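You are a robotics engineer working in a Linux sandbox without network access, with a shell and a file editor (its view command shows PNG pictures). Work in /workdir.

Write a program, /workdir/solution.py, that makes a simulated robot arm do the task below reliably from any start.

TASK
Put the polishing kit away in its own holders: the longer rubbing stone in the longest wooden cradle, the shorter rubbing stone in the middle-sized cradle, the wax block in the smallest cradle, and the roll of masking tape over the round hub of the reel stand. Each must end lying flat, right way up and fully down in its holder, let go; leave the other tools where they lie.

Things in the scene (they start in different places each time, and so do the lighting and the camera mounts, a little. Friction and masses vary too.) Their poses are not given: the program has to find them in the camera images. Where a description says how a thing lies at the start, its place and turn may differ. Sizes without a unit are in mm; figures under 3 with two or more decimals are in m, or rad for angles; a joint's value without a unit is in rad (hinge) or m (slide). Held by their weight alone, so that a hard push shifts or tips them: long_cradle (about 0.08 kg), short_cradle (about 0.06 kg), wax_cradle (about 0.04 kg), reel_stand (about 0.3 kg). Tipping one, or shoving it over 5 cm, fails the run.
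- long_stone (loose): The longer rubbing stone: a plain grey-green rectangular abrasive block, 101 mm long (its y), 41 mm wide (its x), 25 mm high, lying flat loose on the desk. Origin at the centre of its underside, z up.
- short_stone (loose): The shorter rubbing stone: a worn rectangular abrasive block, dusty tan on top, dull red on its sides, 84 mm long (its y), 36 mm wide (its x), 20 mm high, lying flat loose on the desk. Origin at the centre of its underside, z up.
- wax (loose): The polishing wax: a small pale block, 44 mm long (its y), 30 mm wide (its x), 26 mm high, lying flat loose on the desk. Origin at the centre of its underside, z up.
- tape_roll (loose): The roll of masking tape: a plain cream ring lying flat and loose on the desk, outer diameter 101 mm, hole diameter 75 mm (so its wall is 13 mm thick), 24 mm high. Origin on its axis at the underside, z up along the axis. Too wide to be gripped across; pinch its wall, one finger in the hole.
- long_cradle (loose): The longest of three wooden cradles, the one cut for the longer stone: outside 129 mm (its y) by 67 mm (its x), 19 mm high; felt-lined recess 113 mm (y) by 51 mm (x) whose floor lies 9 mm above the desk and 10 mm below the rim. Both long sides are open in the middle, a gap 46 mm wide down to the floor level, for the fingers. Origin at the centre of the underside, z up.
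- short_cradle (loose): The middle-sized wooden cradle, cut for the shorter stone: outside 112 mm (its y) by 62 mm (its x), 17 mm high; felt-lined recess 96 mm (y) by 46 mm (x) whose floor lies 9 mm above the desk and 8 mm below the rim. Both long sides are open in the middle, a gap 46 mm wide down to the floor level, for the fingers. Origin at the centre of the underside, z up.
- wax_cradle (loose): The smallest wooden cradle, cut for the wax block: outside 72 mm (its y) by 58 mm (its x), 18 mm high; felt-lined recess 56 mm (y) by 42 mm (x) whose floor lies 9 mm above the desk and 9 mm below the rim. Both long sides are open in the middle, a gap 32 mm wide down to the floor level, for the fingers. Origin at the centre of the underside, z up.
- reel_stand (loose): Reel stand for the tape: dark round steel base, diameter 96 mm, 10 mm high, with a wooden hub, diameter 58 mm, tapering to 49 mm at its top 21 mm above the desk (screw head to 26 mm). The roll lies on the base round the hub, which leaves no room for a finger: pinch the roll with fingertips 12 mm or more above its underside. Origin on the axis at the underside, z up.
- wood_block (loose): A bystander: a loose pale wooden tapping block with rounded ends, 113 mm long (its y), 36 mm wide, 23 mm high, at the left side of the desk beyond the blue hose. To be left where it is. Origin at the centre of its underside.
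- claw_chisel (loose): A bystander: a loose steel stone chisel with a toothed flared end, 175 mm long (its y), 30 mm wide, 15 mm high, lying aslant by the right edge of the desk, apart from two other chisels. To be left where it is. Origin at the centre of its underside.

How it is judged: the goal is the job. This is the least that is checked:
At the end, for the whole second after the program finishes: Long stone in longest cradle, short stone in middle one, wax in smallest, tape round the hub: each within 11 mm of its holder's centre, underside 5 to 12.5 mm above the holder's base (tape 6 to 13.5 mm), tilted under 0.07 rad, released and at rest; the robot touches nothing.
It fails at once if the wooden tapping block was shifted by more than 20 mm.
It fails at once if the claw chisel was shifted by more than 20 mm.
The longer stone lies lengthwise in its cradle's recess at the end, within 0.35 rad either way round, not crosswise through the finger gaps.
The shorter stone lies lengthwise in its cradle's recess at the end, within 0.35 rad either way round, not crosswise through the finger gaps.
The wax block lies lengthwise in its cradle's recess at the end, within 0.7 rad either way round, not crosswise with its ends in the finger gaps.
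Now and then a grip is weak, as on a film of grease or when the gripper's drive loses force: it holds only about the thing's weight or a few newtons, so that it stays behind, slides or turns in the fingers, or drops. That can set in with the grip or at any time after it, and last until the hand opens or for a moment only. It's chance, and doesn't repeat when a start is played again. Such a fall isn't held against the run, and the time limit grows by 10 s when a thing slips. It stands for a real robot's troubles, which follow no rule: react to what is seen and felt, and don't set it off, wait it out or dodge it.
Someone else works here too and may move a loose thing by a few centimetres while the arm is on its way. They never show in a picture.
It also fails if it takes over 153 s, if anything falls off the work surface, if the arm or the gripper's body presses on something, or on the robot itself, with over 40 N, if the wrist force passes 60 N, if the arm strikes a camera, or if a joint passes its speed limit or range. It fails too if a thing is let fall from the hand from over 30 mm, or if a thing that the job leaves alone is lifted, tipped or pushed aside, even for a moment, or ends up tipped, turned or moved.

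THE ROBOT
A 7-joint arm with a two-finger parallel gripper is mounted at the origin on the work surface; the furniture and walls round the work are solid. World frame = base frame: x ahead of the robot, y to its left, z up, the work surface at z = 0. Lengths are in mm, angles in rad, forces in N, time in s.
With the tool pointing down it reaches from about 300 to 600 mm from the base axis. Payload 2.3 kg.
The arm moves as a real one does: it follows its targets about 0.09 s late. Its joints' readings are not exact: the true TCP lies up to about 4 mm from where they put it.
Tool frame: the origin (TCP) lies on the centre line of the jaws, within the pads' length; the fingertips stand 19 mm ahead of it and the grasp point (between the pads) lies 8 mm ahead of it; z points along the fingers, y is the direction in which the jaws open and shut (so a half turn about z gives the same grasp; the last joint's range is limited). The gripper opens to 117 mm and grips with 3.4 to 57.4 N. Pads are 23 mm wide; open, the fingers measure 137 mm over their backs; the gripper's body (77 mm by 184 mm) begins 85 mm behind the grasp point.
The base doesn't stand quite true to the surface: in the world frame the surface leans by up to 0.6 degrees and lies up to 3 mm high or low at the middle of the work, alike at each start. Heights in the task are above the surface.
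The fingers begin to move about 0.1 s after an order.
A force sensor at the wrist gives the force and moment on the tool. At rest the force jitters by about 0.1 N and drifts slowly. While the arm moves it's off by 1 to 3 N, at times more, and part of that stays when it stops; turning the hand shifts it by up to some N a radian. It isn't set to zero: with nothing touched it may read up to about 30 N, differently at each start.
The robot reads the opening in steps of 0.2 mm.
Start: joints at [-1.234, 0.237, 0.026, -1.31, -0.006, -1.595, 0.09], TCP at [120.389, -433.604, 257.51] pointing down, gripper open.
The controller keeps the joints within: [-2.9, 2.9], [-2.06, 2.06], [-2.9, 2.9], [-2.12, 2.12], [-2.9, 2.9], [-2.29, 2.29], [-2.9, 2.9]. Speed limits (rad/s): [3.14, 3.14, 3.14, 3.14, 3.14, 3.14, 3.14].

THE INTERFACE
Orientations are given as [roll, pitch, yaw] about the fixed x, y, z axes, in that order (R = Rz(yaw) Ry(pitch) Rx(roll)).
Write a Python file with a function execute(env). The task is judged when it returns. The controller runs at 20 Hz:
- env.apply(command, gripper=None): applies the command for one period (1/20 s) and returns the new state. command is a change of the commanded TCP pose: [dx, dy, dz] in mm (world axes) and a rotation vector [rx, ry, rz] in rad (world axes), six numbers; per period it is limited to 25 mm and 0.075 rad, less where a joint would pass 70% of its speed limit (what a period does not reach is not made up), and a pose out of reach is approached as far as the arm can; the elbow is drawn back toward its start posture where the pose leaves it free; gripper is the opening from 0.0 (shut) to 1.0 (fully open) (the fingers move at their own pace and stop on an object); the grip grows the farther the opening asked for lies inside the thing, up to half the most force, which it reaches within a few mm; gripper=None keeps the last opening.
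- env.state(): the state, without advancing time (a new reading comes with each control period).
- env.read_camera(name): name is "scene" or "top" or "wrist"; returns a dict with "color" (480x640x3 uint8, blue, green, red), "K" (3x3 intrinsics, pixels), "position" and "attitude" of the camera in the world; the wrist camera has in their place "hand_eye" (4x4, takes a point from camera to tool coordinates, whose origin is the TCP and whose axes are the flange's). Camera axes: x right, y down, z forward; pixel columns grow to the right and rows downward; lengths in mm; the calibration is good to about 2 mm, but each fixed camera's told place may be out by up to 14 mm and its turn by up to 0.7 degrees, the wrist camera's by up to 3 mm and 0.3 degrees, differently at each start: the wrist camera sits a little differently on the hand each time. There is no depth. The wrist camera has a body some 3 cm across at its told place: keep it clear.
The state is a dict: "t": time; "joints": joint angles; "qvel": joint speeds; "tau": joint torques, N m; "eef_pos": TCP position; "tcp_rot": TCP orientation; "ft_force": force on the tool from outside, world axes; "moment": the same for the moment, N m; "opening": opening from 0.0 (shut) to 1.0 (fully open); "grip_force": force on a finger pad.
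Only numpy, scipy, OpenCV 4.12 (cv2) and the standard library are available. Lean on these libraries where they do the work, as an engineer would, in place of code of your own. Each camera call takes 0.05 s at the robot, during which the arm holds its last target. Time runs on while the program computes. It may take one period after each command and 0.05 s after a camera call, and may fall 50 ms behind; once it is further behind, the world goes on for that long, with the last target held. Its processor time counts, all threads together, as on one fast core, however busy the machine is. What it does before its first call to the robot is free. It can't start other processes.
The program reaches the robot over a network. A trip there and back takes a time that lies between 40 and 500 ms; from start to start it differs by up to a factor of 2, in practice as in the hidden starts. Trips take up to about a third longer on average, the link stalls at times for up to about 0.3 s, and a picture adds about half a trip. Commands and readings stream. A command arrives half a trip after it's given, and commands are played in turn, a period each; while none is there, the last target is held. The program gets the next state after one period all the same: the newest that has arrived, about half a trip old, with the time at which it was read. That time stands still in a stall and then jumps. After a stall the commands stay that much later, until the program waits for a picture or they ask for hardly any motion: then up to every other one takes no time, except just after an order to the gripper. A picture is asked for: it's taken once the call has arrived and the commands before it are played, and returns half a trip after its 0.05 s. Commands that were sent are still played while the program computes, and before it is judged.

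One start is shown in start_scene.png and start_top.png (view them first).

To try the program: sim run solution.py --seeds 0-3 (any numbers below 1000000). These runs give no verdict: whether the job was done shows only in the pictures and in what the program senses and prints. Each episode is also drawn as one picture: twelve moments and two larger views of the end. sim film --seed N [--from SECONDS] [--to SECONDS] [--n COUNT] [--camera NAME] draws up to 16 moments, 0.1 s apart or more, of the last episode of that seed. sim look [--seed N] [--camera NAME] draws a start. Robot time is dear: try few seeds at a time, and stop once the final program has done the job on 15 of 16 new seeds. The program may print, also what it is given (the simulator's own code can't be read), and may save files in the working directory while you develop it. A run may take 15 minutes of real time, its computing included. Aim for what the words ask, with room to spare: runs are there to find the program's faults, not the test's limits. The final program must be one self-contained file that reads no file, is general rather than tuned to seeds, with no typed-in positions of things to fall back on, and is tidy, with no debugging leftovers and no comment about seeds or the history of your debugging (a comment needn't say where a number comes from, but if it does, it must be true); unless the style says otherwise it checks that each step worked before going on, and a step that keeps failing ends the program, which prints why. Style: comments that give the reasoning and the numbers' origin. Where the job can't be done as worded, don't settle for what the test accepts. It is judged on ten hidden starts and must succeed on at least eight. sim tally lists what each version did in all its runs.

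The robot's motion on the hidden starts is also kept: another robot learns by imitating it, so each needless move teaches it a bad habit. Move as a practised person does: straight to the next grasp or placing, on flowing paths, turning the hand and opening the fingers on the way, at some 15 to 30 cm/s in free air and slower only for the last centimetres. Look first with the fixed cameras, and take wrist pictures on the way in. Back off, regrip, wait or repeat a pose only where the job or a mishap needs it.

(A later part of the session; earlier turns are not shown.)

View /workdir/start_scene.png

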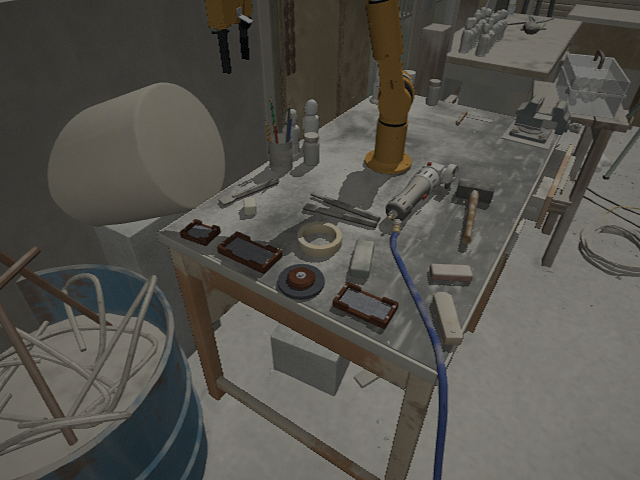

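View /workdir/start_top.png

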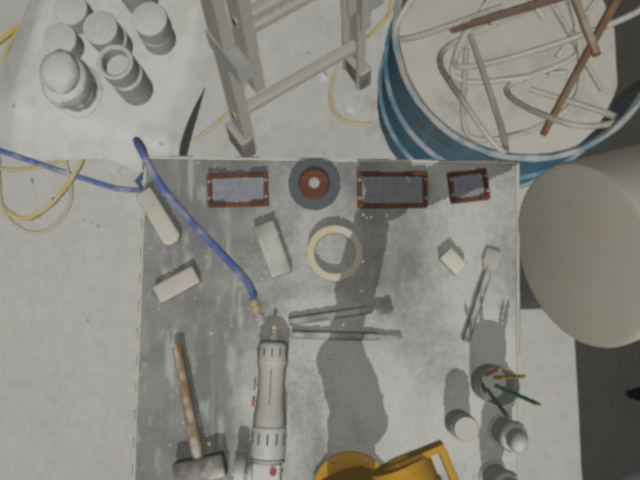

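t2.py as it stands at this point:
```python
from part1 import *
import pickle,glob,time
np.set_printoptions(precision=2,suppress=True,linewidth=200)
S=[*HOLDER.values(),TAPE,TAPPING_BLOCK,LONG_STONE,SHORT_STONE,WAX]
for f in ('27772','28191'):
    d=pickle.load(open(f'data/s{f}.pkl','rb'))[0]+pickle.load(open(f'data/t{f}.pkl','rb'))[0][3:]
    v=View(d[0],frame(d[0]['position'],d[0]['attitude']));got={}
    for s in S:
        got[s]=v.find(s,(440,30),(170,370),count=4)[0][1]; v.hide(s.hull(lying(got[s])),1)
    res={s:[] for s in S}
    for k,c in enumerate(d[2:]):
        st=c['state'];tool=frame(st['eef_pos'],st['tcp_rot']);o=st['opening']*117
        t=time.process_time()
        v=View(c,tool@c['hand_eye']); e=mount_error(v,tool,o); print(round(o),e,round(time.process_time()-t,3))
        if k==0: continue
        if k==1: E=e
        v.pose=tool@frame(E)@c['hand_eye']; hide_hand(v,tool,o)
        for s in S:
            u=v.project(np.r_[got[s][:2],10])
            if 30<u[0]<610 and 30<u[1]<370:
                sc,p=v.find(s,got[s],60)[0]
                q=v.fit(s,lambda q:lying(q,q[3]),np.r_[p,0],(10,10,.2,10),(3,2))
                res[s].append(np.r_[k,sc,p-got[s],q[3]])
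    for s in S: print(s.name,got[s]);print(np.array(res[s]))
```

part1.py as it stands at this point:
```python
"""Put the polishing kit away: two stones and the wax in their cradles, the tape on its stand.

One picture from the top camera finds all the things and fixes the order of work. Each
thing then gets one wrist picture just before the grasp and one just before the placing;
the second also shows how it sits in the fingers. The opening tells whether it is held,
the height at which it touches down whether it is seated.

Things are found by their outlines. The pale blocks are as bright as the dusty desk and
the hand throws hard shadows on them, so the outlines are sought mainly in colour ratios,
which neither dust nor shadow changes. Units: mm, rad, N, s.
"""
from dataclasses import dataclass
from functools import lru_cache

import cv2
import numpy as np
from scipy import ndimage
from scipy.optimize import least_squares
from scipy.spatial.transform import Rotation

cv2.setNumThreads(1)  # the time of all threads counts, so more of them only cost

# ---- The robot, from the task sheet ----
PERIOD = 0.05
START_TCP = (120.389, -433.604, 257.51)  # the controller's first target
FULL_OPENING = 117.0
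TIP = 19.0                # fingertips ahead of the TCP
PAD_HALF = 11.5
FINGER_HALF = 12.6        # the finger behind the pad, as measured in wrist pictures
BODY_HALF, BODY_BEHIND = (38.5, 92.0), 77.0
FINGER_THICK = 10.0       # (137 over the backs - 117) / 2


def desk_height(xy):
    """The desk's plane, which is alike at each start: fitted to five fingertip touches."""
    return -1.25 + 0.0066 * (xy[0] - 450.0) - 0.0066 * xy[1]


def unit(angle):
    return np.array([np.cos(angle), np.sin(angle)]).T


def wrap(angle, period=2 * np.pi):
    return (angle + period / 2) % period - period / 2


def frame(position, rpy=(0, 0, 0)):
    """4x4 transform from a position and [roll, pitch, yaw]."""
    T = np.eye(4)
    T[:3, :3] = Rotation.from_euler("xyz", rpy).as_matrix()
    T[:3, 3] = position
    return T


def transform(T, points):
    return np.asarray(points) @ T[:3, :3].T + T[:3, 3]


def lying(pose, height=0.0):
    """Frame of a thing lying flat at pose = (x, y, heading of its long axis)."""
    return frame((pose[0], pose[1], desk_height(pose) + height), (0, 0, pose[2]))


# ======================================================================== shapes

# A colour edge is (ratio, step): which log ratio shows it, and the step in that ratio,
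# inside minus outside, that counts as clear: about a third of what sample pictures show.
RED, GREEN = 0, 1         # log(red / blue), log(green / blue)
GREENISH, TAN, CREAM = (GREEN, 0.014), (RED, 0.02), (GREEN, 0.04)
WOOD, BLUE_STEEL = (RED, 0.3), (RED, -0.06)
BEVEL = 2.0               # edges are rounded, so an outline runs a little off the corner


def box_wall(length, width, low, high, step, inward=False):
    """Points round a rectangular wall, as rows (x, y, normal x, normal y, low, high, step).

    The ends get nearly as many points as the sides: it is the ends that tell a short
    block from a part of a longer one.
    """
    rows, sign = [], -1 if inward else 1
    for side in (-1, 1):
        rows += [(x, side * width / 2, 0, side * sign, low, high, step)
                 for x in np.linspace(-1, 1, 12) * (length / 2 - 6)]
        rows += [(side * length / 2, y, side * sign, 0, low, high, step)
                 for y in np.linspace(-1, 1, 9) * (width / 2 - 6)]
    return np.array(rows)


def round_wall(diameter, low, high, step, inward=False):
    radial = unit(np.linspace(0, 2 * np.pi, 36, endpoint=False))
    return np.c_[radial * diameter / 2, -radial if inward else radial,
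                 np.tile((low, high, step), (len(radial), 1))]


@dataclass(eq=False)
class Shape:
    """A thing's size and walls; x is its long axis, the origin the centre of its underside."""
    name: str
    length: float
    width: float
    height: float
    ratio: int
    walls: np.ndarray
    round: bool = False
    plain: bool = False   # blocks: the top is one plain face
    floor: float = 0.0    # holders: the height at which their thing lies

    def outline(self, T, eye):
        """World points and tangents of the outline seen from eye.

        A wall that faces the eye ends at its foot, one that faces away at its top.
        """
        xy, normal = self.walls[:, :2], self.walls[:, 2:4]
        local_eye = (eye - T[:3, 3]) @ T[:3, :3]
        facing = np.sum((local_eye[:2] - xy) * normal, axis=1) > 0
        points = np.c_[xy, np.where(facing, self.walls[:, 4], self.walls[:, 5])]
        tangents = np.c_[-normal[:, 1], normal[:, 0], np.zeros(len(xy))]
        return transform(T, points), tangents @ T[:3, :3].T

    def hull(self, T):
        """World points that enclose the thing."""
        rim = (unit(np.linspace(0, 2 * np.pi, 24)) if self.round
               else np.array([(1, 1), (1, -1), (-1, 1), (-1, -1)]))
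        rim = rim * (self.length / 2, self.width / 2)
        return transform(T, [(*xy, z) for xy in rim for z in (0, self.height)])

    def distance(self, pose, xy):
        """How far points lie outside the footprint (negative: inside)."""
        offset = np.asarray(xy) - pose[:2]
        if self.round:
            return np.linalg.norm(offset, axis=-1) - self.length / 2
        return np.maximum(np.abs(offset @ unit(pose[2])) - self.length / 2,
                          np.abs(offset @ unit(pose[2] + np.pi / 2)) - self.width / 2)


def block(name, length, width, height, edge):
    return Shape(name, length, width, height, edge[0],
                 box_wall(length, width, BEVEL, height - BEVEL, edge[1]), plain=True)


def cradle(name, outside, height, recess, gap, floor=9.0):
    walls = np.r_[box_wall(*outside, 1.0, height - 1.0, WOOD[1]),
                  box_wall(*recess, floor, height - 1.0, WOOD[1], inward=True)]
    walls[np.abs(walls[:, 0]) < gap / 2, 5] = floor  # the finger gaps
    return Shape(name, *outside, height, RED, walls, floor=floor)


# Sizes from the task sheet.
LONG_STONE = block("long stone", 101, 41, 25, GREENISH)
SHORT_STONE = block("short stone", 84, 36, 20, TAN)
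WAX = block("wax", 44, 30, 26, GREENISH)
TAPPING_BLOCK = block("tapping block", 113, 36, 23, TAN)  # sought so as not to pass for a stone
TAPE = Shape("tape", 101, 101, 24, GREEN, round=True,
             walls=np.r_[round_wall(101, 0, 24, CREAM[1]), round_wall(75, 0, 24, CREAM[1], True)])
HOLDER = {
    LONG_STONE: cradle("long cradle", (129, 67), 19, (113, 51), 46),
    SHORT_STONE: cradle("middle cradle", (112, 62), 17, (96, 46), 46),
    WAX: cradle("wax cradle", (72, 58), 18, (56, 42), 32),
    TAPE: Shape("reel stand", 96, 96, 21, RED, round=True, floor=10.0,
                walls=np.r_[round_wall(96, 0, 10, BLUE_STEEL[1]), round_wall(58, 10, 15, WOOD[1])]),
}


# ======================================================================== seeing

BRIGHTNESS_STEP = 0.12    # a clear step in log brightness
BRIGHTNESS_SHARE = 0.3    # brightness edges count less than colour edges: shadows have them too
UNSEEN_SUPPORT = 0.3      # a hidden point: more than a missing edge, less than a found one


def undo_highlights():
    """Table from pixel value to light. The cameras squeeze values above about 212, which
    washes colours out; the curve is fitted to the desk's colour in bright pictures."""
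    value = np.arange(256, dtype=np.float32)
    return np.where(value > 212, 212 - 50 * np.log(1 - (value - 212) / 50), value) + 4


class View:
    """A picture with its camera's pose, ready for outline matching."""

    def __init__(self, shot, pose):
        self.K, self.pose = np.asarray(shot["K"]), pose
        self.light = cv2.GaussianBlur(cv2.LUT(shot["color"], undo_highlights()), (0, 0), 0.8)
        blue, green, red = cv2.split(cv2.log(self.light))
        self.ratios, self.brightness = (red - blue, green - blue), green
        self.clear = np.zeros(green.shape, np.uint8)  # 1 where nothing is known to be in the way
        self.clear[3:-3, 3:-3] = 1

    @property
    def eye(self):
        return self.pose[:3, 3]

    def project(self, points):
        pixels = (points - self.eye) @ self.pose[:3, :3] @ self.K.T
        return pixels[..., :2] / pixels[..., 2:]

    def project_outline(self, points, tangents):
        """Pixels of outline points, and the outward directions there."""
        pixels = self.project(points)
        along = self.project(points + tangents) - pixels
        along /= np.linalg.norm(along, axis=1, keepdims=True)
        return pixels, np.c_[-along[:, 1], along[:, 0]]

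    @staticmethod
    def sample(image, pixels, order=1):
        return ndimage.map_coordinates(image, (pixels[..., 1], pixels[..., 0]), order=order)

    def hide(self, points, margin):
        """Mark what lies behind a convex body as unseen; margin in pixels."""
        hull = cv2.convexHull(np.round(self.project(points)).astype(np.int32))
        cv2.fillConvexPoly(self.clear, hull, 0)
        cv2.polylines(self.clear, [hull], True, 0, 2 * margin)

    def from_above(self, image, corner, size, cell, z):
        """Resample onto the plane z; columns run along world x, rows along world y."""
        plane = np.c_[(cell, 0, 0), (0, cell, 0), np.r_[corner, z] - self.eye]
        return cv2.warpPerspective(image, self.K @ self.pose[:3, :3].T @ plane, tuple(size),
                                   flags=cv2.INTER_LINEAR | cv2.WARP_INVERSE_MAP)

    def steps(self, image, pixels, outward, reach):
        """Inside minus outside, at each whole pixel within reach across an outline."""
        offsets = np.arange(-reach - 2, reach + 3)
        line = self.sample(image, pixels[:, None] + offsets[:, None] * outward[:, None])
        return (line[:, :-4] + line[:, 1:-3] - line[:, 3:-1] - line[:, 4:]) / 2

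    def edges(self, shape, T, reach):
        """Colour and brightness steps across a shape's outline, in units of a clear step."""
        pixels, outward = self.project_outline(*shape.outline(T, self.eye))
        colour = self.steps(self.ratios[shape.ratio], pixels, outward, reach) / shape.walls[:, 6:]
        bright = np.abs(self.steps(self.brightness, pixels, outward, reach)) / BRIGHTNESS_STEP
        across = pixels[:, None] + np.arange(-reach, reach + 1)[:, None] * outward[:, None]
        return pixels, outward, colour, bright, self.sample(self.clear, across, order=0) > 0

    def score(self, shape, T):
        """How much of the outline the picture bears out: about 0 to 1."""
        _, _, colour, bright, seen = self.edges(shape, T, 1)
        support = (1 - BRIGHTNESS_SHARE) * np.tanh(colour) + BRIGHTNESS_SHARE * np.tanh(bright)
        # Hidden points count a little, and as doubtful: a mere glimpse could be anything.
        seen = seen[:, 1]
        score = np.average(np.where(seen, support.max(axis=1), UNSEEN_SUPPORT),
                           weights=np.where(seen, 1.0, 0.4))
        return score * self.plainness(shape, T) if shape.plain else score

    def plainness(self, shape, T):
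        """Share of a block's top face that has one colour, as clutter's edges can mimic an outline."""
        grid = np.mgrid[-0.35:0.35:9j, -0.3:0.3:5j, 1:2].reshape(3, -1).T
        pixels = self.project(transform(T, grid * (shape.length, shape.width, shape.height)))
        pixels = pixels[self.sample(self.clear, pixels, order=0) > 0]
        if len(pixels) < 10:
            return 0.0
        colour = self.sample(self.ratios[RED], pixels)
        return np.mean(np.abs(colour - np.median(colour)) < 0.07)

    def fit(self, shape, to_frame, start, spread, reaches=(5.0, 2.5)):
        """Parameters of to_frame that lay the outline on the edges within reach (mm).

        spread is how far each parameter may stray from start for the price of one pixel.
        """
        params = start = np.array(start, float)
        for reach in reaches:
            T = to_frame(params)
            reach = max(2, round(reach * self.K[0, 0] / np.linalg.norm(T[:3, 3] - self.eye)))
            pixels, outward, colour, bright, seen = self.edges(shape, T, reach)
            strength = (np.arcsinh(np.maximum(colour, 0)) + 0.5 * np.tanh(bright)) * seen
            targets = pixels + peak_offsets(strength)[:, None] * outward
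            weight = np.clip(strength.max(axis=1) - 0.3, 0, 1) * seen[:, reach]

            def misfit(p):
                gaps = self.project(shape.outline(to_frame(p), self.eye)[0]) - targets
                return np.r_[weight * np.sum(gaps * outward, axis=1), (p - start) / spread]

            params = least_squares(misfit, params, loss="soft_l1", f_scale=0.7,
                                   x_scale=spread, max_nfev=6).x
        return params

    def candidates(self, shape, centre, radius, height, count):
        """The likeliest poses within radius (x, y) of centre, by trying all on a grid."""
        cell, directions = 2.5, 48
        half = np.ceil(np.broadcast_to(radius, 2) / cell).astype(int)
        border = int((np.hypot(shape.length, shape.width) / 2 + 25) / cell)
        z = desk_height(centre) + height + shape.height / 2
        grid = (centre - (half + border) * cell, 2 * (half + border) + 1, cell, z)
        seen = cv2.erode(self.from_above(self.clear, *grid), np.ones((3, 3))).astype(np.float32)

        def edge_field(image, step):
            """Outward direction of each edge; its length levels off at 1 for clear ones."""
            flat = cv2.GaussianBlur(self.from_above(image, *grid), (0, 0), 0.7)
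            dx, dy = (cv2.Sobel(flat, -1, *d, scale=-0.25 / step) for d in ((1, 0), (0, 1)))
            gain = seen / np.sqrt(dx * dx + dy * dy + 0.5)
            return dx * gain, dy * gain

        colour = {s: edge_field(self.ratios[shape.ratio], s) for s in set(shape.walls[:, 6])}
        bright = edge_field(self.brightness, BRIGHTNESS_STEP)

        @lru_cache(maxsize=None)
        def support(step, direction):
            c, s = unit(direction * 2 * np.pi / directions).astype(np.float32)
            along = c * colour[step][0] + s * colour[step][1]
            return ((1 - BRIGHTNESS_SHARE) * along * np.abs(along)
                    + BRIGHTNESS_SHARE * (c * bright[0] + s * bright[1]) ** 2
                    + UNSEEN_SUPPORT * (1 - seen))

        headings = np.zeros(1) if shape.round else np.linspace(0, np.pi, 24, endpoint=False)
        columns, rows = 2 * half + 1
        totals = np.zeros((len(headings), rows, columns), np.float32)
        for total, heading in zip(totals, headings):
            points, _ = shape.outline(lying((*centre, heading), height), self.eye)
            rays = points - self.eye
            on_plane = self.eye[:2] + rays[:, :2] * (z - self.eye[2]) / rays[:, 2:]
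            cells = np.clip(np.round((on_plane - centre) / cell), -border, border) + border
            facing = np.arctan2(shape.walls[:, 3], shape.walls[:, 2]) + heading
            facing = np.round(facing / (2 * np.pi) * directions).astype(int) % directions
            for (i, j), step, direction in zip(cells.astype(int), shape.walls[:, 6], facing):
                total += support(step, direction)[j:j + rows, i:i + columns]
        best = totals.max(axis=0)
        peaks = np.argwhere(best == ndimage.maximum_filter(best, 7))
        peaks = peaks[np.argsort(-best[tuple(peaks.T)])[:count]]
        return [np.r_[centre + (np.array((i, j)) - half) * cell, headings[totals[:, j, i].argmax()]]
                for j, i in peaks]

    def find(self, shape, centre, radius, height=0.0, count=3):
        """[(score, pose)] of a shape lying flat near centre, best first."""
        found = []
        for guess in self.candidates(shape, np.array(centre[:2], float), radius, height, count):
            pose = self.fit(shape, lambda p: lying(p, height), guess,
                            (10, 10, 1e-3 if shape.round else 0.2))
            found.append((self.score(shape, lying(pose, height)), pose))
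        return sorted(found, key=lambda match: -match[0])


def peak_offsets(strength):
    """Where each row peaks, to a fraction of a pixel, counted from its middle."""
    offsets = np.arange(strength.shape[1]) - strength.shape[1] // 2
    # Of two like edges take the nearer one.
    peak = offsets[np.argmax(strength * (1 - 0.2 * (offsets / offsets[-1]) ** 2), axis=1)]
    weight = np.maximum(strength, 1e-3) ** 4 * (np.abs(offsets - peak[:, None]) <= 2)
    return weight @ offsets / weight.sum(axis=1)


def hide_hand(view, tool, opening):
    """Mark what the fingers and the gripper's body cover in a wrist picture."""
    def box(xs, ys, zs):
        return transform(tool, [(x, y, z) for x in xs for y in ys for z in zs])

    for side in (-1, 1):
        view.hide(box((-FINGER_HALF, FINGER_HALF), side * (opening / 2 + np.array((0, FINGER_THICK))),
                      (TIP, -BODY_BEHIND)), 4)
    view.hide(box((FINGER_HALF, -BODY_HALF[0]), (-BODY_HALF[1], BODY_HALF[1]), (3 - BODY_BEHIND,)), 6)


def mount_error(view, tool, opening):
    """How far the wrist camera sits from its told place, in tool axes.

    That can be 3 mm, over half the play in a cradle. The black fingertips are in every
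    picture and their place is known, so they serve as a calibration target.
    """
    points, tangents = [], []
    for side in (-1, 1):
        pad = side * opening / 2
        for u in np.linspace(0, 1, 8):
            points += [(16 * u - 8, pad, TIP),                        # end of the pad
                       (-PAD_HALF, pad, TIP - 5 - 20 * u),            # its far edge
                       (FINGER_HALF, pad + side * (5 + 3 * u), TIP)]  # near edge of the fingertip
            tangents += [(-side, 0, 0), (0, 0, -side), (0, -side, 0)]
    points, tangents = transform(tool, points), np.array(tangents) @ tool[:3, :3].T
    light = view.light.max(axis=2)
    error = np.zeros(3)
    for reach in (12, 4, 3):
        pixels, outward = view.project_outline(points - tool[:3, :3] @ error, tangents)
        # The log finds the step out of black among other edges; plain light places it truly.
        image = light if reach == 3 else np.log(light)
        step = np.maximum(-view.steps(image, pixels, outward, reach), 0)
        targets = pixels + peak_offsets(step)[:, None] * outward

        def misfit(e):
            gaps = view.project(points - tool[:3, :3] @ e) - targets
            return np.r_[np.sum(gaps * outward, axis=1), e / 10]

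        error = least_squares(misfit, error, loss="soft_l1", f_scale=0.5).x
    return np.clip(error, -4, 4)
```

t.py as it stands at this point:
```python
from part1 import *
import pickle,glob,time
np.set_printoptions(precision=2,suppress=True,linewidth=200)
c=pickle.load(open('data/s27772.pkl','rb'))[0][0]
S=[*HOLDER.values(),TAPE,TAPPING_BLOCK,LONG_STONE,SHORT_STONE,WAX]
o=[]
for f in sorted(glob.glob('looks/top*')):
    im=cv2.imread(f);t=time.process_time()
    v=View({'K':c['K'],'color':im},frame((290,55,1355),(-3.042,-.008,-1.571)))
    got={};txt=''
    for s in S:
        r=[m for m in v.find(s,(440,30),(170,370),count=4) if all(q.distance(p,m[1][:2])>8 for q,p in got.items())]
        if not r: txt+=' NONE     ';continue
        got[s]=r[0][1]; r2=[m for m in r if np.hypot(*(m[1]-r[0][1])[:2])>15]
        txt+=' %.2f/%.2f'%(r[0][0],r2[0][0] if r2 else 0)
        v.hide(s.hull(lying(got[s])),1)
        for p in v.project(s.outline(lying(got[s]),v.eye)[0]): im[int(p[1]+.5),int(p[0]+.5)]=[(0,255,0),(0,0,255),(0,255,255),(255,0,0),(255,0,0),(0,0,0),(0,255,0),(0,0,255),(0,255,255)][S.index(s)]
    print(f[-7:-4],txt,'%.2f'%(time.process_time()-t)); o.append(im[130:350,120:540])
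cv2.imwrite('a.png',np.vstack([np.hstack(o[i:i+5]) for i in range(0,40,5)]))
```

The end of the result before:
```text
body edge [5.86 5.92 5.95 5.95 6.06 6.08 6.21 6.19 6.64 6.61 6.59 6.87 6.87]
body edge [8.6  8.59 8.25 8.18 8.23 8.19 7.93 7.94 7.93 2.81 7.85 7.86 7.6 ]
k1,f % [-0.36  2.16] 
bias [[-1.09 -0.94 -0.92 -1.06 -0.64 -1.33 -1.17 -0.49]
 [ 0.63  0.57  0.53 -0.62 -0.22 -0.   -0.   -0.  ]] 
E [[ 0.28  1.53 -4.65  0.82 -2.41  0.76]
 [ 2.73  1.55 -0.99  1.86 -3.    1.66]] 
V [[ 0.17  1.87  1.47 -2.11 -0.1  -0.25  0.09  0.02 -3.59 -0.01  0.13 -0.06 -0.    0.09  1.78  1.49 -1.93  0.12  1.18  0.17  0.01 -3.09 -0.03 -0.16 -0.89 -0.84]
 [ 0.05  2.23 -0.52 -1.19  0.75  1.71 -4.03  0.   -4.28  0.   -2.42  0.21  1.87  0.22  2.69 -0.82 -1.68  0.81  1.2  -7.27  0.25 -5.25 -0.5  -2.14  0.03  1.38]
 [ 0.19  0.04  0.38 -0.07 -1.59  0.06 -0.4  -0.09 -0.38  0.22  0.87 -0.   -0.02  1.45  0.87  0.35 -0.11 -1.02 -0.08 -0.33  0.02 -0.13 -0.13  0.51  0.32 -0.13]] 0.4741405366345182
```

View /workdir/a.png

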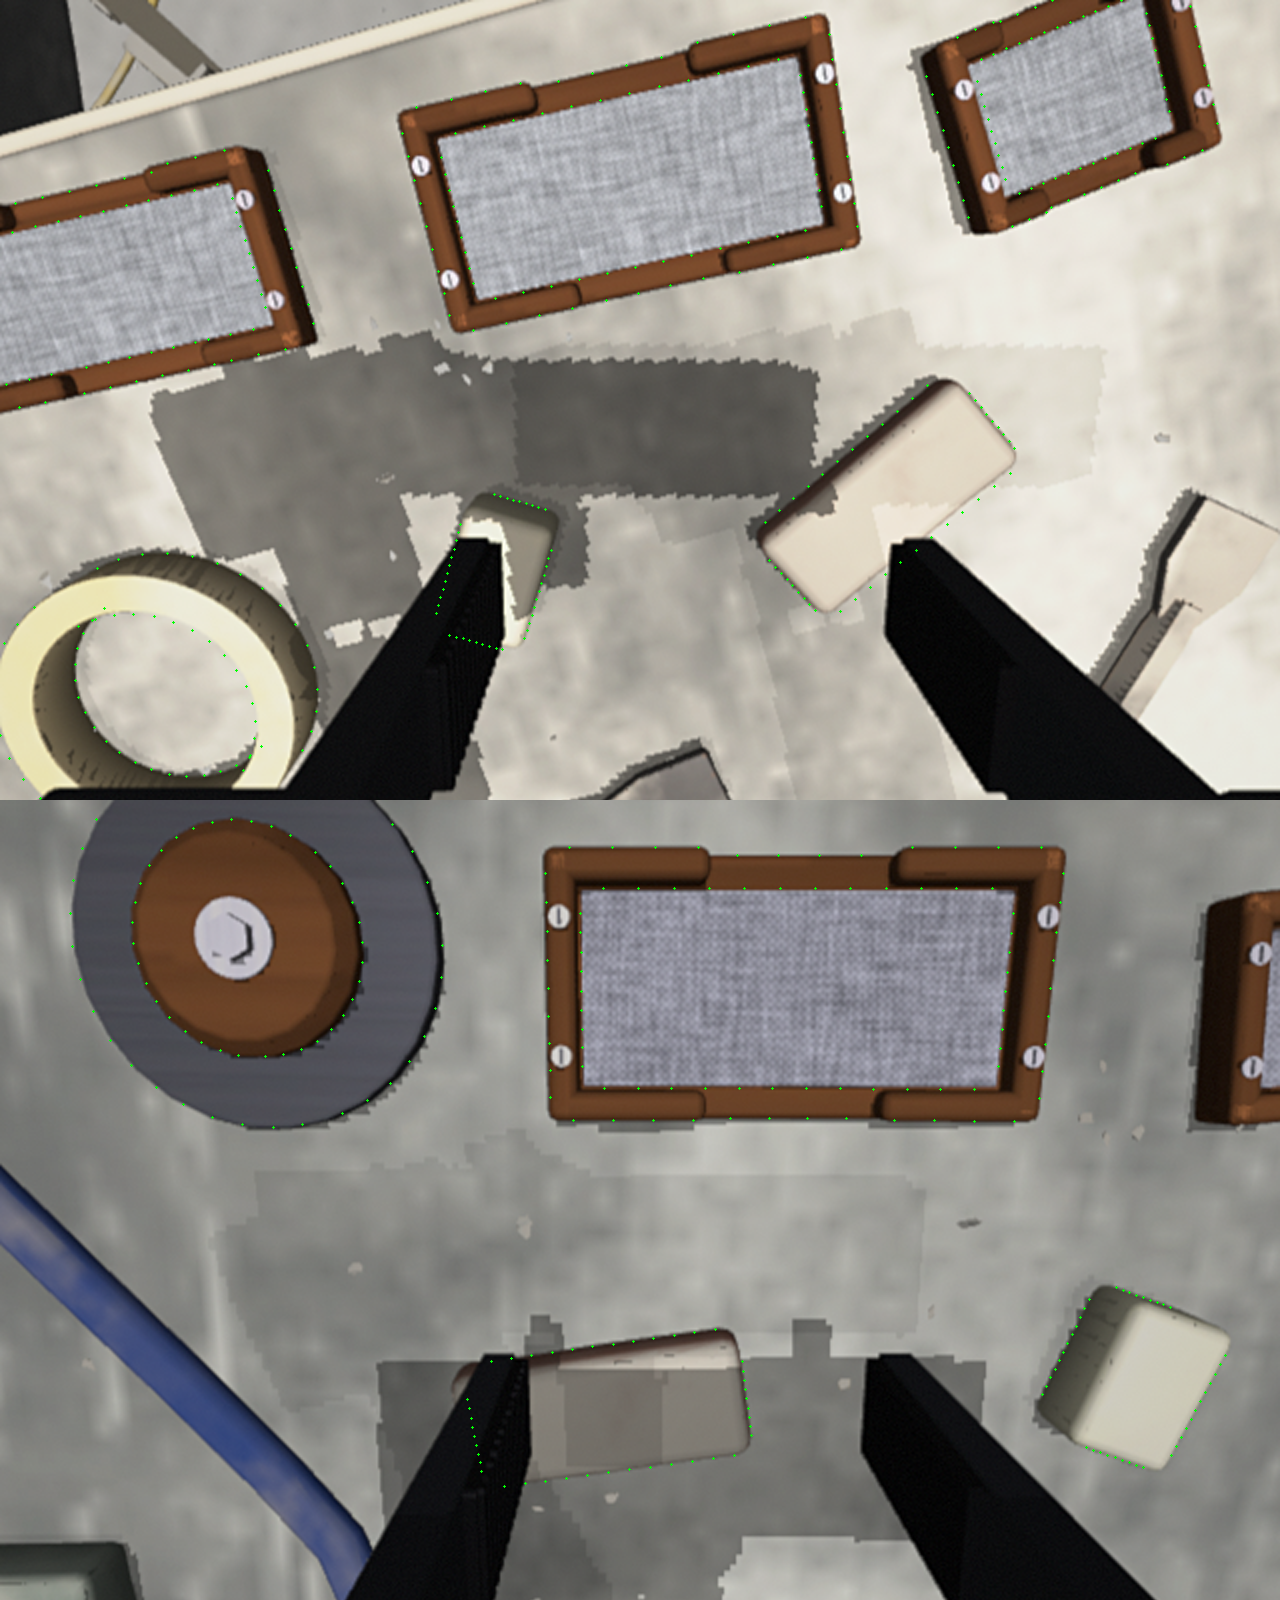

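```bash
cd /workdir; cat > t4.py <<'E'
from part1 import *
import pickle
np.set_printoptions(precision=2,suppress=True,linewidth=200)
f='27772'
d=pickle.load(open(f'data/s{f}.pkl','rb'))[0]+pickle.load(open(f'data/t{f}.pkl','rb'))[0][3:]
V=[]
for c in d[3:]:
    st=c['state'];tool=frame(st['eef_pos'],st['tcp_rot']);v=View(c,tool@c['hand_eye']);hide_hand(v,tool,st['opening']*117);V.append(v)
V.append(View(d[0],frame(d[0]['position'],d[0]['attitude'])))
Z=np.arange(0,70,3);out=[]
for z in Z:
    g=((330,140),(280,240),1,z)
    M=np.array([v.from_above((v.ratios[0]<-.3).astype('f4')*v.clear,*g) for v in V]);C=np.array([v.from_above(v.clear,*g) for v in V])
    m=M.sum(0);out.append(((m**2-(M**2).sum(0)).sum(0)).reshape(-1,20).sum(1)/(1+(m*(C.sum(0)-1.)).sum(0).reshape(-1,20).sum(1)))
print(np.arange(340,610,20),Z[np.argmax(out,0)],np.max(out,0),sep='\n')
ims=[d[i]['color'] for i in (0,1,2,3,6,11)]
cv2.imwrite('a.png',np.vstack([np.hstack(ims[:3]),np.hstack(ims[3:])]))
E
python3 t4.py
```

View /workdir/a.png

```text
[340 360 380 400 420 440 460 480 500 520 540 560 580 600]
[42 39 27 15 12 15 12  6  6  9  3  0  0 18]
[0.78 0.83 0.75 0.78 0.81 0.79 0.63 0.69 0.55 0.53 0.56 0.85 0.75 0.11]
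```

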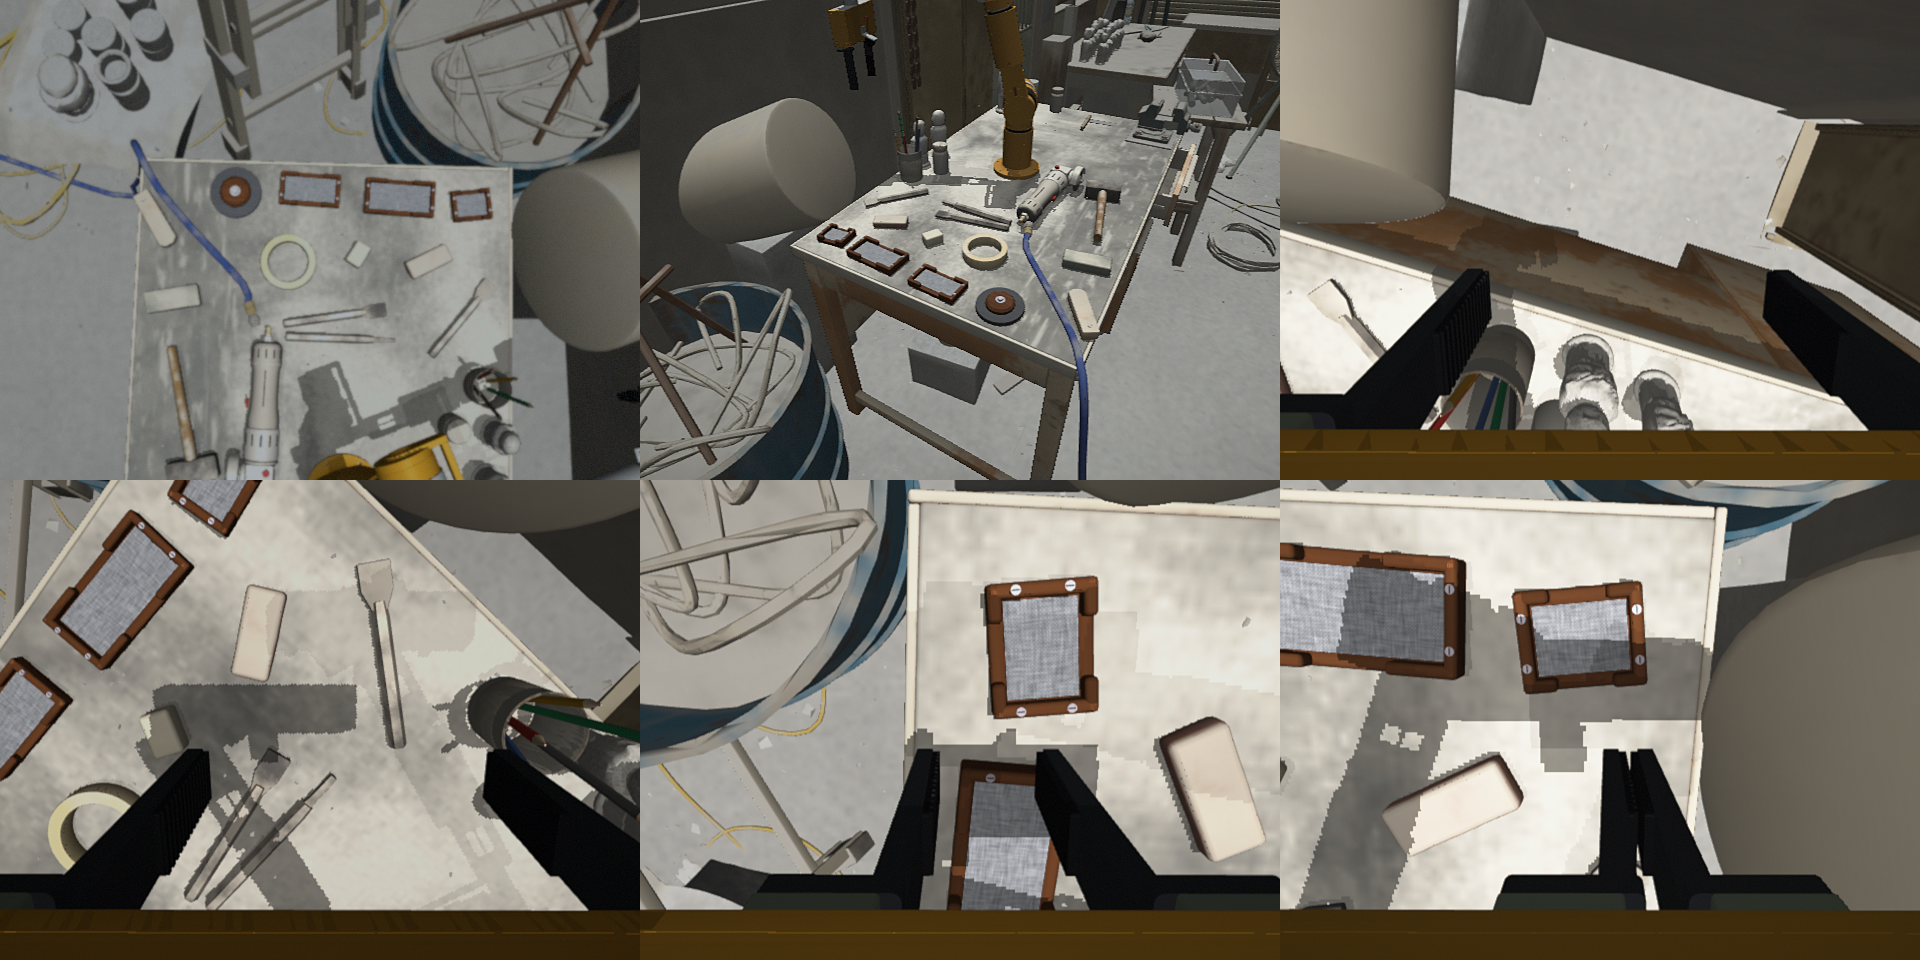

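```bash
cd /workdir; python3 - <<'E'
s=open('part1.py').read()
s=s.replace('''BEVEL = 2.0               # edges are rounded, so an outline runs a little off the corner
''','''BEVEL = 2.0               # edges are rounded, so an outline runs a little off the corner
SHRINK = 1.6              # outlines measure about this much less across than the things do
''')
s=s.replace('''    rows, sign = [], -1 if inward else 1
''','''    rows, sign = [], -1 if inward else 1
    length, width = length - SHRINK, width - SHRINK
''')
s=s.replace("radial * diameter / 2,","radial * (diameter - SHRINK / 2) / 2,")
old=s[s.index("    light = view.light.max(axis=2)"):s.index("        def misfit(e)")]
s=s.replace(old,'''    light = view.light.max(axis=2)
    error = np.zeros(3)
    for reach in (12, 4, 0):
        pixels, outward = view.project_outline(points - tool[:3, :3] @ error, tangents)
        if reach:  # the step out of black; clipping takes out all the edges in the background
            step = -view.steps(np.clip(light, 25, 60), pixels, outward, reach)
            offsets = peak_offsets(np.maximum(step, 0))
        else:      # finely: the share of black in the four pixels across the edge
            line = view.sample(light, pixels[:, None] + np.linspace(-2, 2, 17)[:, None] * outward[:, None])
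            black = (line[:, -1:] - line) / np.maximum(line[:, -1:] - line[:, :1], 1)
            offsets = 4 * np.clip(black, 0, 1).mean(axis=1) - 2
        targets = pixels + offsets[:, None] * outward

''').replace("np.clip(error, -4, 4)","np.clip(error, -5, 5)")
open('part1.py','w').write(s)
E
python3 t2.py | grep -E '^[0-9]{2,3} '
cat > part2.py <<'E'

# ======================================================================== moving

# A hand pose is (x, y, z, yaw) of the TCP, with the fingers pointing down.
TRAVEL_SPEED, CLIMB_SPEED = 270.0, 170.0
TURN_SPEED = 1.3          # the controller clips at 1.5 rad/s, and what it clips is lost
# A touch is answered some 0.45 s late (a trip plus the arm's lag), and the arm pushes back
# with 4 to 6 N/mm (measured). This speed keeps an unexpected touch under the 60 N limit.
TOUCH_SPEED = 22.0
BUMP_FORCE = 6.0          # twice the force sensor's error in motion
TRAVEL_HEIGHT = 62.0      # of the lowest part: the hose rises to about 50 mm at its coupling
LOOK_HEIGHT = 50.0
CLEAR_HEIGHT = 38.0       # no sideways move below this: the wax in its cradle reaches 35 mm


class Failure(Exception):
    """The job cannot go on."""


class Mishap(Exception):
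    """A step went wrong and can be tried again."""


def stroke(legs, ramp):
    """Step lengths, one a period, for legs of (distance, speed), eased over ramp seconds."""
    distances, speeds = np.array(legs, float).T
    times = np.r_[0, np.cumsum(np.abs(distances) / speeds)]
    ticks = np.linspace(0, times[-1], max(1, int(np.ceil(times[-1] / PERIOD))) + 1)
    ease = np.hanning(round(ramp / PERIOD) + 2)[1:-1]
    return np.convolve(np.diff(np.interp(ticks, times, np.r_[0, np.cumsum(distances)])),
                       ease / ease.sum())


def sweep(change):
    """Steps (n, 4) of a level move and turn by change = (dx, dy, ignored, dyaw)."""
    duration = max(np.hypot(*change[:2]) / TRAVEL_SPEED, abs(change[3]) / TURN_SPEED, PERIOD)
    return np.outer(stroke([(1, 1 / duration)], min(0.5, 0.25 + duration)), change * (1, 1, 0, 1))


def plumb(legs, ramp=0.3):
    """Steps (n, 4) of a vertical move."""
    return np.outer(stroke(legs, ramp), (0, 0, 1, 0))


def blend(*parts):
    """Add up (first period, steps) parts; where they overlap, the path's corners round off."""
    steps = np.zeros((max(start + len(part) for start, part in parts), 4))
    for start, part in parts:
        steps[start:start + len(part)] += part
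    return steps


def periods_until(steps, distance):
    """How many periods a vertical move takes to cover distance."""
    return int(np.searchsorted(np.cumsum(np.abs(steps[:, 2])), distance))


class Arm:
    """Streams paths to the robot, and keeps the commanded pose, as the readings come late."""

    def __init__(self, env):
        self.env = env
        self.state = env.state()
        self.target = np.r_[START_TCP, self.state["tcp_rot"][2]]
        self.mount = None     # the wrist camera's offset, once measured
        self.rest_force = self.state["ft_force"][2]

    @property
    def tool(self):
        return frame(self.state["eef_pos"], self.state["tcp_rot"])

    @property
    def opening(self):
        return self.state["opening"] * FULL_OPENING

    @property
    def z(self):
        return self.state["eef_pos"][2]

    @property
    def push(self):
        """Upward force on the hand beyond what it felt at the last picture."""
        return self.state["ft_force"][2] - self.rest_force

    def step(self, change=np.zeros(4), opening=None):
        self.target = self.target + change
        self.state = self.env.apply([*change[:3], 0, 0, change[3]],
                                    None if opening is None else opening / FULL_OPENING)

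    def wait(self, seconds, until=lambda: False):
        """Hold still until a condition is met; False if it wasn't in that time."""
        for _ in range(round(seconds / PERIOD)):
            if until():
                return True
            self.step()
        return until()

    def follow(self, steps, opening=None, opening_at=0, stop=lambda: False):
        """Play a path; False if stop cut it short."""
        for i, change in enumerate(steps):
            self.step(change, opening if i == opening_at else None)
            if stop():
                if np.any(change * (1, 1, 0, 1)):
                    for share in (0.8, 0.55, 0.3, 0.1):  # brake without a jolt
                        self.step(change * share * (1, 1, 0, 1))
                return False
        return True

    def travel(self, goal, opening=None, hang=TIP, stop=lambda: False):
        """Up, across and down to goal in one arc; hang is the lowest part's depth below the TCP."""
        z, level = self.target[2], desk_height(goal) + hang
        near = np.hypot(*(goal - self.target)[:2]) < 60
        top = max(z, goal[2], level + (LOOK_HEIGHT if near else TRAVEL_HEIGHT))
        up, down = plumb([(top - z, CLIMB_SPEED)]), plumb([(goal[2] - top, CLIMB_SPEED)], 0.5)
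        across = sweep(goal - self.target)
        clear = periods_until(up, level + CLEAR_HEIGHT - z)
        start = max(clear - 2, 0)  # the first two periods of a sweep cover under 2 mm
        # The sinking ends last, so that the arm has stopped swaying when the picture is taken.
        sink = max(start + len(across) + 2 - len(down), len(up) - 2)
        return self.follow(blend((0, up), (start, across), (sink, down)), opening, clear, stop)

    def swing_in(self, goal):
        """From the start pose to goal, staying high until over the open desk: the pencils
        beside the start stand 200 mm high, the stone drum beyond y = -350 even higher."""
        across = sweep(goal - self.target)
        down = plumb([(goal[2] - self.target[2], CLIMB_SPEED)], 0.5)
        path = self.target[:2] + np.cumsum(across[:, :2], axis=0)
        cramped = np.sum((path[:, 0] < 300) & (path[:, 1] < -130))
        self.follow(blend((0, across), (max(cramped, len(across) - len(down)), down)))

    def lower(self, goal, aligned_at, slow_from, opening=None, stop=lambda: False):
        """Curve down to goal: over it by z = aligned_at, at touch speed from z = slow_from."""
        z = self.target[2]
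        slow_from = np.clip(slow_from, goal[2], z)
        across = sweep(goal - self.target)
        down = plumb([(slow_from - z, 0.6 * CLIMB_SPEED), (goal[2] - slow_from, TOUCH_SPEED)], 0.25)
        start = max(len(across) + 2 - periods_until(down, z - aligned_at), 0)
        return self.follow(blend((0, across), (start, down)), opening,
                           stop=lambda: stop() or (self.push > BUMP_FORCE and self.z < z - 5))

    def ease_off(self):
        """After a bump, take back the part of the descent that the arm could not make."""
        self.step(np.array([0, 0, np.clip(self.z - 0.5 - self.target[2], 0, 20), 0]))

    def look(self):
        """A wrist picture. It bears no time, so its pose is known only once the arm has arrived."""
        def arrived():
            gap = self.state["eef_pos"] - self.target[:3]
            turn = wrap(self.state["tcp_rot"][2] - self.target[3])
            return np.hypot(*gap[:2]) < 4 and abs(gap[2]) < 6 and abs(turn) < 0.03

        self.wait(0.1)
        self.wait(1.5, arrived)  # the picture is taken a trip after this reading
        shot = self.env.read_camera("wrist")
        self.state = self.env.state()
        self.rest_force = self.state["ft_force"][2]
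        view = View(shot, self.tool @ shot["hand_eye"])
        if self.mount is None:
            self.mount = frame(mount_error(view, self.tool, self.opening))
        view.pose = self.tool @ self.mount @ shot["hand_eye"]
        hide_hand(view, self.tool, self.opening)
        return view


# ======================================================================== planning

# The flat inner pad meets the tape's round hole with its corners, at sqrt(37.5^2 - 11.5^2)
# = 35.7 mm from the axis, and the outer pad at 50.5 mm.
TAPE_PINCH, TAPE_PINCH_RADIUS = 14.8, 43.1
FINGER_GAP = 8.0          # each side, on the way down; a wrist picture is good to about 2 mm
RIGHT_LIMIT = -345.0      # the stone drum beside the desk starts at about y = -360 at hand height


@dataclass
class Grasp:
    """How one thing is to be moved."""
    item: Shape
    side: int             # tape: its axis lies on this side of the tool's y axis; blocks: 0
    pick_yaw: float
    place_yaw: float

    @property
    def width(self):
        return TAPE_PINCH if self.side else self.item.width

    @property
    def tip_height(self):
        """Fingertips above the underside: 12 mm or more for the tape; low on a block, so that
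        the pads cover its centre of mass, but clear of the cradle's floor."""
        return 13.5 if self.side else 5.0


def jaw_axis(yaw):
    """The tool's y axis in the world, fingers pointing down."""
    return unit(yaw - np.pi / 2)


def hand_place(centre, side, yaw):
    """Where the TCP is when the held thing's centre is at centre."""
    return centre[:2] - side * TAPE_PINCH_RADIUS * jaw_axis(yaw)


def nearest_yaw(heading, yaw):
    """Of the yaws that grip across heading, the one nearest to yaw."""
    return yaw + wrap(heading - yaw, np.pi)


def finger_spots(xy, yaw, opening):
    """Points along the backs of both fingers, seen from above."""
    return np.array([xy + side * (opening / 2 + FINGER_THICK) * jaw_axis(yaw) + along * unit(yaw)
                     for side in (-1, 1) for along in (-FINGER_HALF, 0, FINGER_HALF)])


def travel_times(a, b):
    """Table of times between rows (x, y, yaw); less turning wins among equals."""
    way = np.linalg.norm(a[:, None, :2] - b[None, :, :2], axis=2) / TRAVEL_SPEED
    turn = np.abs(a[:, None, 2] - b[None, :, 2]) / TURN_SPEED
    return np.maximum(way, turn) + 0.2 * turn


class Desk:
    """What is known of where things lie."""

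    AREA = (440.0, 30.0), (175.0, 370.0)  # centre and half size of the desk within reach
    CELL = 2.0

    def __init__(self, env):
        self.env = env
        view = self.top_view()
        self.poses = {}
        # The most distinct shapes first; each is then hidden from the search for the rest.
        for shape in (*HOLDER.values(), TAPE, TAPPING_BLOCK, LONG_STONE, SHORT_STONE, WAX):
            score, pose = view.find(shape, *self.AREA, count=4)[0]
            if score < FOUND and shape is not TAPPING_BLOCK:
                raise Failure(f"the top camera does not show the {shape.name}")
            self.poses[shape] = pose
            view.hide(shape.hull(lying(pose)), 1)
        self.first_seen = dict(self.poses)
        self.shifts = {}      # wrist camera's place minus top camera's, for the things seen by both
        self.map_clutter(view)

    def top_view(self):
        shot = self.env.read_camera("top")
        return View(shot, frame(shot["position"], shot["attitude"]))

    def map_clutter(self, view):
        """Distance to the nearest other tool: whatever is redder or much bluer than the desk."""
        centre, half = np.array(self.AREA)
        grid = (centre - half, (2 * half / self.CELL).astype(int), self.CELL, 10.0)
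        tint = cv2.medianBlur(view.from_above(view.ratios[RED], *grid), 5)
        tint -= np.median(tint)
        unknown = view.from_above(cv2.erode(view.clear, np.ones((5, 5))), *grid) > 0
        clutter = ndimage.binary_opening(((tint > 0.025) | (tint < -0.2)) & unknown, np.ones((3, 3)))
        self.clutter_distance = ndimage.distance_transform_edt(~clutter) * self.CELL

    @property
    def top_error(self):
        """The top camera's error; as a median it is not misled by one thing having been moved."""
        return np.median([(0.0, 0.0), *self.shifts.values()], axis=0)

    def update(self, shape, pose):
        """Note a pose from the wrist camera, and correct those it has not seen yet."""
        self.shifts.setdefault(shape, (pose - self.first_seen[shape])[:2])
        self.poses[shape] = pose
        for other, first in self.first_seen.items():
            if other not in self.shifts:
                self.poses[other] = first + np.r_[self.top_error, 0]

    def room(self, spots, ignore):
        """Free distance round the spots, not counting the shapes in ignore."""
        cells = (spots - self.top_error - np.subtract(*self.AREA)) / self.CELL
        gaps = [shape.distance(pose, spots) for shape, pose in self.poses.items() if shape not in ignore]
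        gaps.append(ndimage.map_coordinates(self.clutter_distance, cells.T[::-1], order=1, mode="nearest"))
        return np.min(gaps)

    def stances(self, item, side, at, gone):
        """Rows (x, y, yaw, penalty in s) of the ways to hold item at the place of shape at."""
        pose = self.poses[at]
        bearing = np.arctan2(pose[1], pose[0])
        headings = np.arange(24) * np.pi / 12 if side else pose[2] + np.array([0, np.pi])
        rows = []
        for turn in wrap(headings - bearing):
            if abs(turn) > 2.3:  # the last joint, near 0 at turn = 0, ends at 2.9
                continue
            yaw = bearing + turn
            xy = hand_place(pose, side, yaw)
            spots = finger_spots(xy, yaw, (TAPE_PINCH if side else item.width) + 2 * FINGER_GAP)
            # The camera's body reaches 86 mm along the tool's x axis.
            rightmost = xy[1] + min(86 * np.sin(yaw), -np.abs(unit(yaw)) @ BODY_HALF[::-1])
            lacking = (10 - self.room(spots, {item, at, *gone}), RIGHT_LIMIT - rightmost,
                       np.hypot(*xy) - 600)
            rows.append((*xy, yaw, 0.3 * np.maximum(lacking, 0).sum()))
        return np.array(rows)

    def plan(self, items, hand):
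        """The order and the grasps that take least time and leave the fingers room."""
        stances = lru_cache(maxsize=None)(self.stances)

        @lru_cache(maxsize=None)
        def beginnings(left):
            """All first picks (x, y, yaw) for the items left, each with its best time and plan."""
            picks, times, plans = [], [], []
            gone = frozenset(items) - frozenset(left)
            for item in left:
                rest = tuple(other for other in left if other is not item)
                for side in (-1, 1) if item.round else (0,):
                    pick, place = (stances(item, side, at, gone) for at in (item, HOLDER[item]))
                    after, sequels = best_from(place, rest)
                    table = travel_times(pick, place) + place[:, 3] + after
                    picks.extend(pick)
                    times.extend(pick[:, 3] + table.min(axis=1))
                    plans += [[Grasp(item, side, row[2], place[k, 2]), *sequels[k]]
                              for row, k in zip(pick, table.argmin(axis=1))]
            return np.array(picks), np.array(times), plans

        def best_from(hands, left):
            if not left:
                return np.zeros(len(hands)), [[]] * len(hands)
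            picks, times, plans = beginnings(left)
            table = travel_times(hands, picks) + times
            return table.min(axis=1), [plans[k] for k in table.argmin(axis=1)]

        return best_from(hand[None, [0, 1, 3]], tuple(items))[1][0]

E
cat > part3.py <<'E'

# ======================================================================== the job

FOUND = 0.55              # least score of a match; true ones score 0.7 to 1
SEARCH_RADIUS = 65.0      # the top camera's error plus a move of a few centimetres
TRIES = 5


class Job:
    def __init__(self, env):
        self.arm = Arm(env)
        self.desk = Desk(env)

    def run(self):
        for grasp in self.desk.plan(list(HOLDER), self.arm.target):
            self.put_away(grasp)
        self.rise()

    def rise(self):
        goal = self.arm.target.copy()
        goal[2] = desk_height(goal) + TIP + TRAVEL_HEIGHT
        self.arm.follow(plumb([(goal[2] - self.arm.target[2], CLIMB_SPEED)]))

    def put_away(self, grasp):
        for _ in range(TRIES):
            try:
                self.pick(grasp)
                self.place(grasp)
                return
            except Mishap as mishap:
                print(f"{self.arm.state['t']:.1f} s, {grasp.item.name}: {mishap}")
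                grasp, = self.desk.plan([grasp.item], self.arm.target)
        raise Failure(f"the {grasp.item.name} is not in its holder after {TRIES} tries")

    def locate(self, view, shape, radius=SEARCH_RADIUS):
        expected = self.desk.poses[shape]
        matches = view.find(shape, expected, radius)
        score, pose = max(matches, key=lambda m: m[0] - 0.1 * np.hypot(*(m[1] - expected)[:2]) / radius)
        print(f"   {self.arm.state['t']:.2f}", shape.name, np.round([m[0] for m in matches], 2), pose, pose - expected) #DBG
        if score < FOUND:
            return None
        self.desk.update(shape, pose)
        return pose

    def hand_pose(self, grasp, pose, yaw, height):
        """Hand pose that holds the thing at pose, its underside at height, turned nearest to yaw."""
        yaw = yaw if grasp.side else nearest_yaw(pose[2], yaw)
        xy = hand_place(pose, grasp.side, yaw)
        return np.r_[xy, desk_height(xy) + height + grasp.tip_height + TIP, yaw]

    def pick(self, grasp):
        arm, item = self.arm, grasp.item
        opening = grasp.width + 2 * FINGER_GAP
        above = self.hand_pose(grasp, self.desk.poses[item], grasp.pick_yaw, LOOK_HEIGHT - grasp.tip_height)
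        if arm.mount is None:
            arm.swing_in(above + (0, 0, 15, 0))
        else:
            arm.travel(above, opening)
        pose = self.locate(arm.look(), item)
        if pose is None:
            raise Mishap("not seen")
        goal = self.hand_pose(grasp, pose, grasp.pick_yaw, 0)
        top = desk_height(pose) + item.height + TIP
        reached = arm.lower(goal, top + 5, top + 2, opening)
        if reached:
            arm.step(opening=grasp.width - 10)
            arm.wait(1.5, lambda: arm.state["grip_force"] > 15)
        else:
            arm.ease_off()
            raise Mishap("bump")
        print(f"   {arm.state['t']:.2f} grip", arm.opening, arm.state["grip_force"], arm.state["eef_pos"] - goal[:3], arm.push) #DBG
        if abs(arm.opening - grasp.width) > 4:
            arm.step(opening=opening)
            arm.wait(0.3)
            raise Mishap("missed")

    def place(self, grasp):
        arm, item, holder = self.arm, grasp.item, HOLDER[grasp.item]
        hang = TIP + grasp.tip_height

        def lost():
            return arm.opening < grasp.width - 5

        def held_frame(p):
            return arm.tool @ frame((p[0], 0, p[1] + 10), (p[3], p[2], 0)) @ frame((0, grasp.side * TAPE_PINCH_RADIUS, hang - 10), (np.pi, 0, 0))

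        def dropped():
            T = held_frame(np.zeros(4))
            self.desk.poses[item] = np.r_[T[:2, 3], arm.state["tcp_rot"][2]]
            return Mishap("slipped")

        above = self.hand_pose(grasp, self.desk.poses[holder], grasp.place_yaw, LOOK_HEIGHT)
        if not grasp.side:
            across = jaw_axis(above[3])
            above[:2] += 40 * across * np.sign(across @ (arm.target - above)[:2])
        if not arm.travel(above, hang=hang, stop=lost):
            raise dropped()
        view = arm.look()
        if lost():
            raise dropped()
        p = view.fit(item, held_frame, np.zeros(4), (5, 1, 0.05, 0.05 if grasp.side else 1e-3))
        print("   held", p, round(view.score(item, held_frame(p)), 2), arm.opening, arm.state["grip_force"]) #DBG
        if grasp.side:
            T = held_frame(p)
            ring = np.array([transform(T, np.c_[r * unit(np.linspace(0, 2 * np.pi, 25)), np.full(25, z)]) for r in (37.5, 50.5) for z in (0, 24)])
            for k in range(24):
                view.hide(ring[:, k:k + 2].reshape(-1, 3), 3)
        else:
            view.hide(item.hull(held_frame(p)), 3)
        pose = self.locate(view, holder)
        if pose is None:
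            raise Failure("holder not seen")
        goal = self.hand_pose(grasp, pose, grasp.place_yaw, holder.floor)
        goal[:2] -= p[0] * unit(goal[3])
        seat = goal[2]
        rim = seat + holder.height - holder.floor
        goal[2] -= 1.0
        arm.lower(goal, rim + 8, rim + 2, stop=lost)
        arm.wait(1.0, lambda: arm.push > 2.5 and arm.z < seat + 2 or arm.push > BUMP_FORCE)
        print(f"   {arm.state['t']:.2f} seat", arm.z - seat, arm.push, arm.state["eef_pos"] - goal[:3]) #DBG
        arm.step(opening=grasp.width + 10)
        arm.wait(0.2)
        self.desk.poses[item] = pose


def execute(env):
    try:
        Job(env).run()
    except Failure as failure:
        print(f"Stopped: {failure}.")
E
cat > devwrap.py <<'E'

import pickle, os
_execute = execute
class _Env:
    def __init__(s, env): s.env=env; s.pics=[]; s.log=[]
    def state(s): return s.env.state()
    def apply(s, c, g=None):
        st=s.env.apply(c,g); s.log.append((np.array(c),g,st)); return st
    def read_camera(s, n):
        c=s.env.read_camera(n); s.pics.append(dict(c,name=n,state=s.env.state(),k=len(s.log))); return c
def execute(env):
    np.set_printoptions(precision=2,suppress=True,linewidth=200,legacy='1.25')
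    e=_Env(env)
    try: _execute(e)
    finally:
        for _ in range(6): e.apply(np.zeros(6))
        e.read_camera('wrist'); e.read_camera('scene'); e.read_camera('top')
        n='data/r%d_%d.pkl'%(len(os.listdir('data')),int(e.pics[0]['position'][0]*100))
        pickle.dump((e.pics,e.log),open(n,'wb')); print(n)
E
cat > mk.sh <<'E'
cat part1.py part2.py part3.py devwrap.py > dev.py
cat part1.py part2.py part3.py | grep -v '#DBG' > solution.py
E
sh mk.sh; python3 - <<'E'
from solution import *
import pickle,time
c=pickle.load(open('data/s27772.pkl','rb'))[0][0]
class E:
    def read_camera(s,n): return c
t=time.process_time();d=Desk(E());print(time.process_time()-t)
for g in d.plan(list(HOLDER),np.r_[START_TCP,-1.3]): print(g.item.name,g.side,g.pick_yaw,g.place_yaw)
print(time.process_time()-t)
E
```

```text
117 [-0.89 -0.28  1.76] 0.025
117 [-1.66 -0.35  1.58] 0.026
82 [-1.9  -0.36  1.78] 0.023
70 [-0.33 -0.33  2.13] 0.024
41 [-1.46 -0.41  0.63] 0.024
29 [ 0.43 -0.51  0.82] 0.022
12 [ 5.   -4.29 -5.  ] 0.026
70 [-1.56 -0.42  2.13] 0.023
70 [-1.72 -0.44  1.66] 0.023
117 [ 0.79 -0.49  4.81] 0.022
117 [ 0.36 -0.52  4.85] 0.023
82 [ 0.19 -0.57  4.03] 0.022
70 [ 0.85 -0.52  4.8 ] 0.026
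41 [ 0.34 -0.51  3.57] 0.021
29 [ 0.15 -0.54  3.23] 0.022
12 [ 5.   -4.24 -5.  ] 0.025
70 [ 0.64 -0.56  4.69] 0.024
70 [ 0.65 -0.56  5.  ] 0.025
0.557667392
short stone 0 -1.1508830114294817 -1.665052860176994
tape -1 -1.5707963267948961 -1.5707963267948961
long stone 0 -1.4347917778189427 -1.667684043984294
wax 0 -0.5574064424408348 -1.5000861657754925
0.659307459
```

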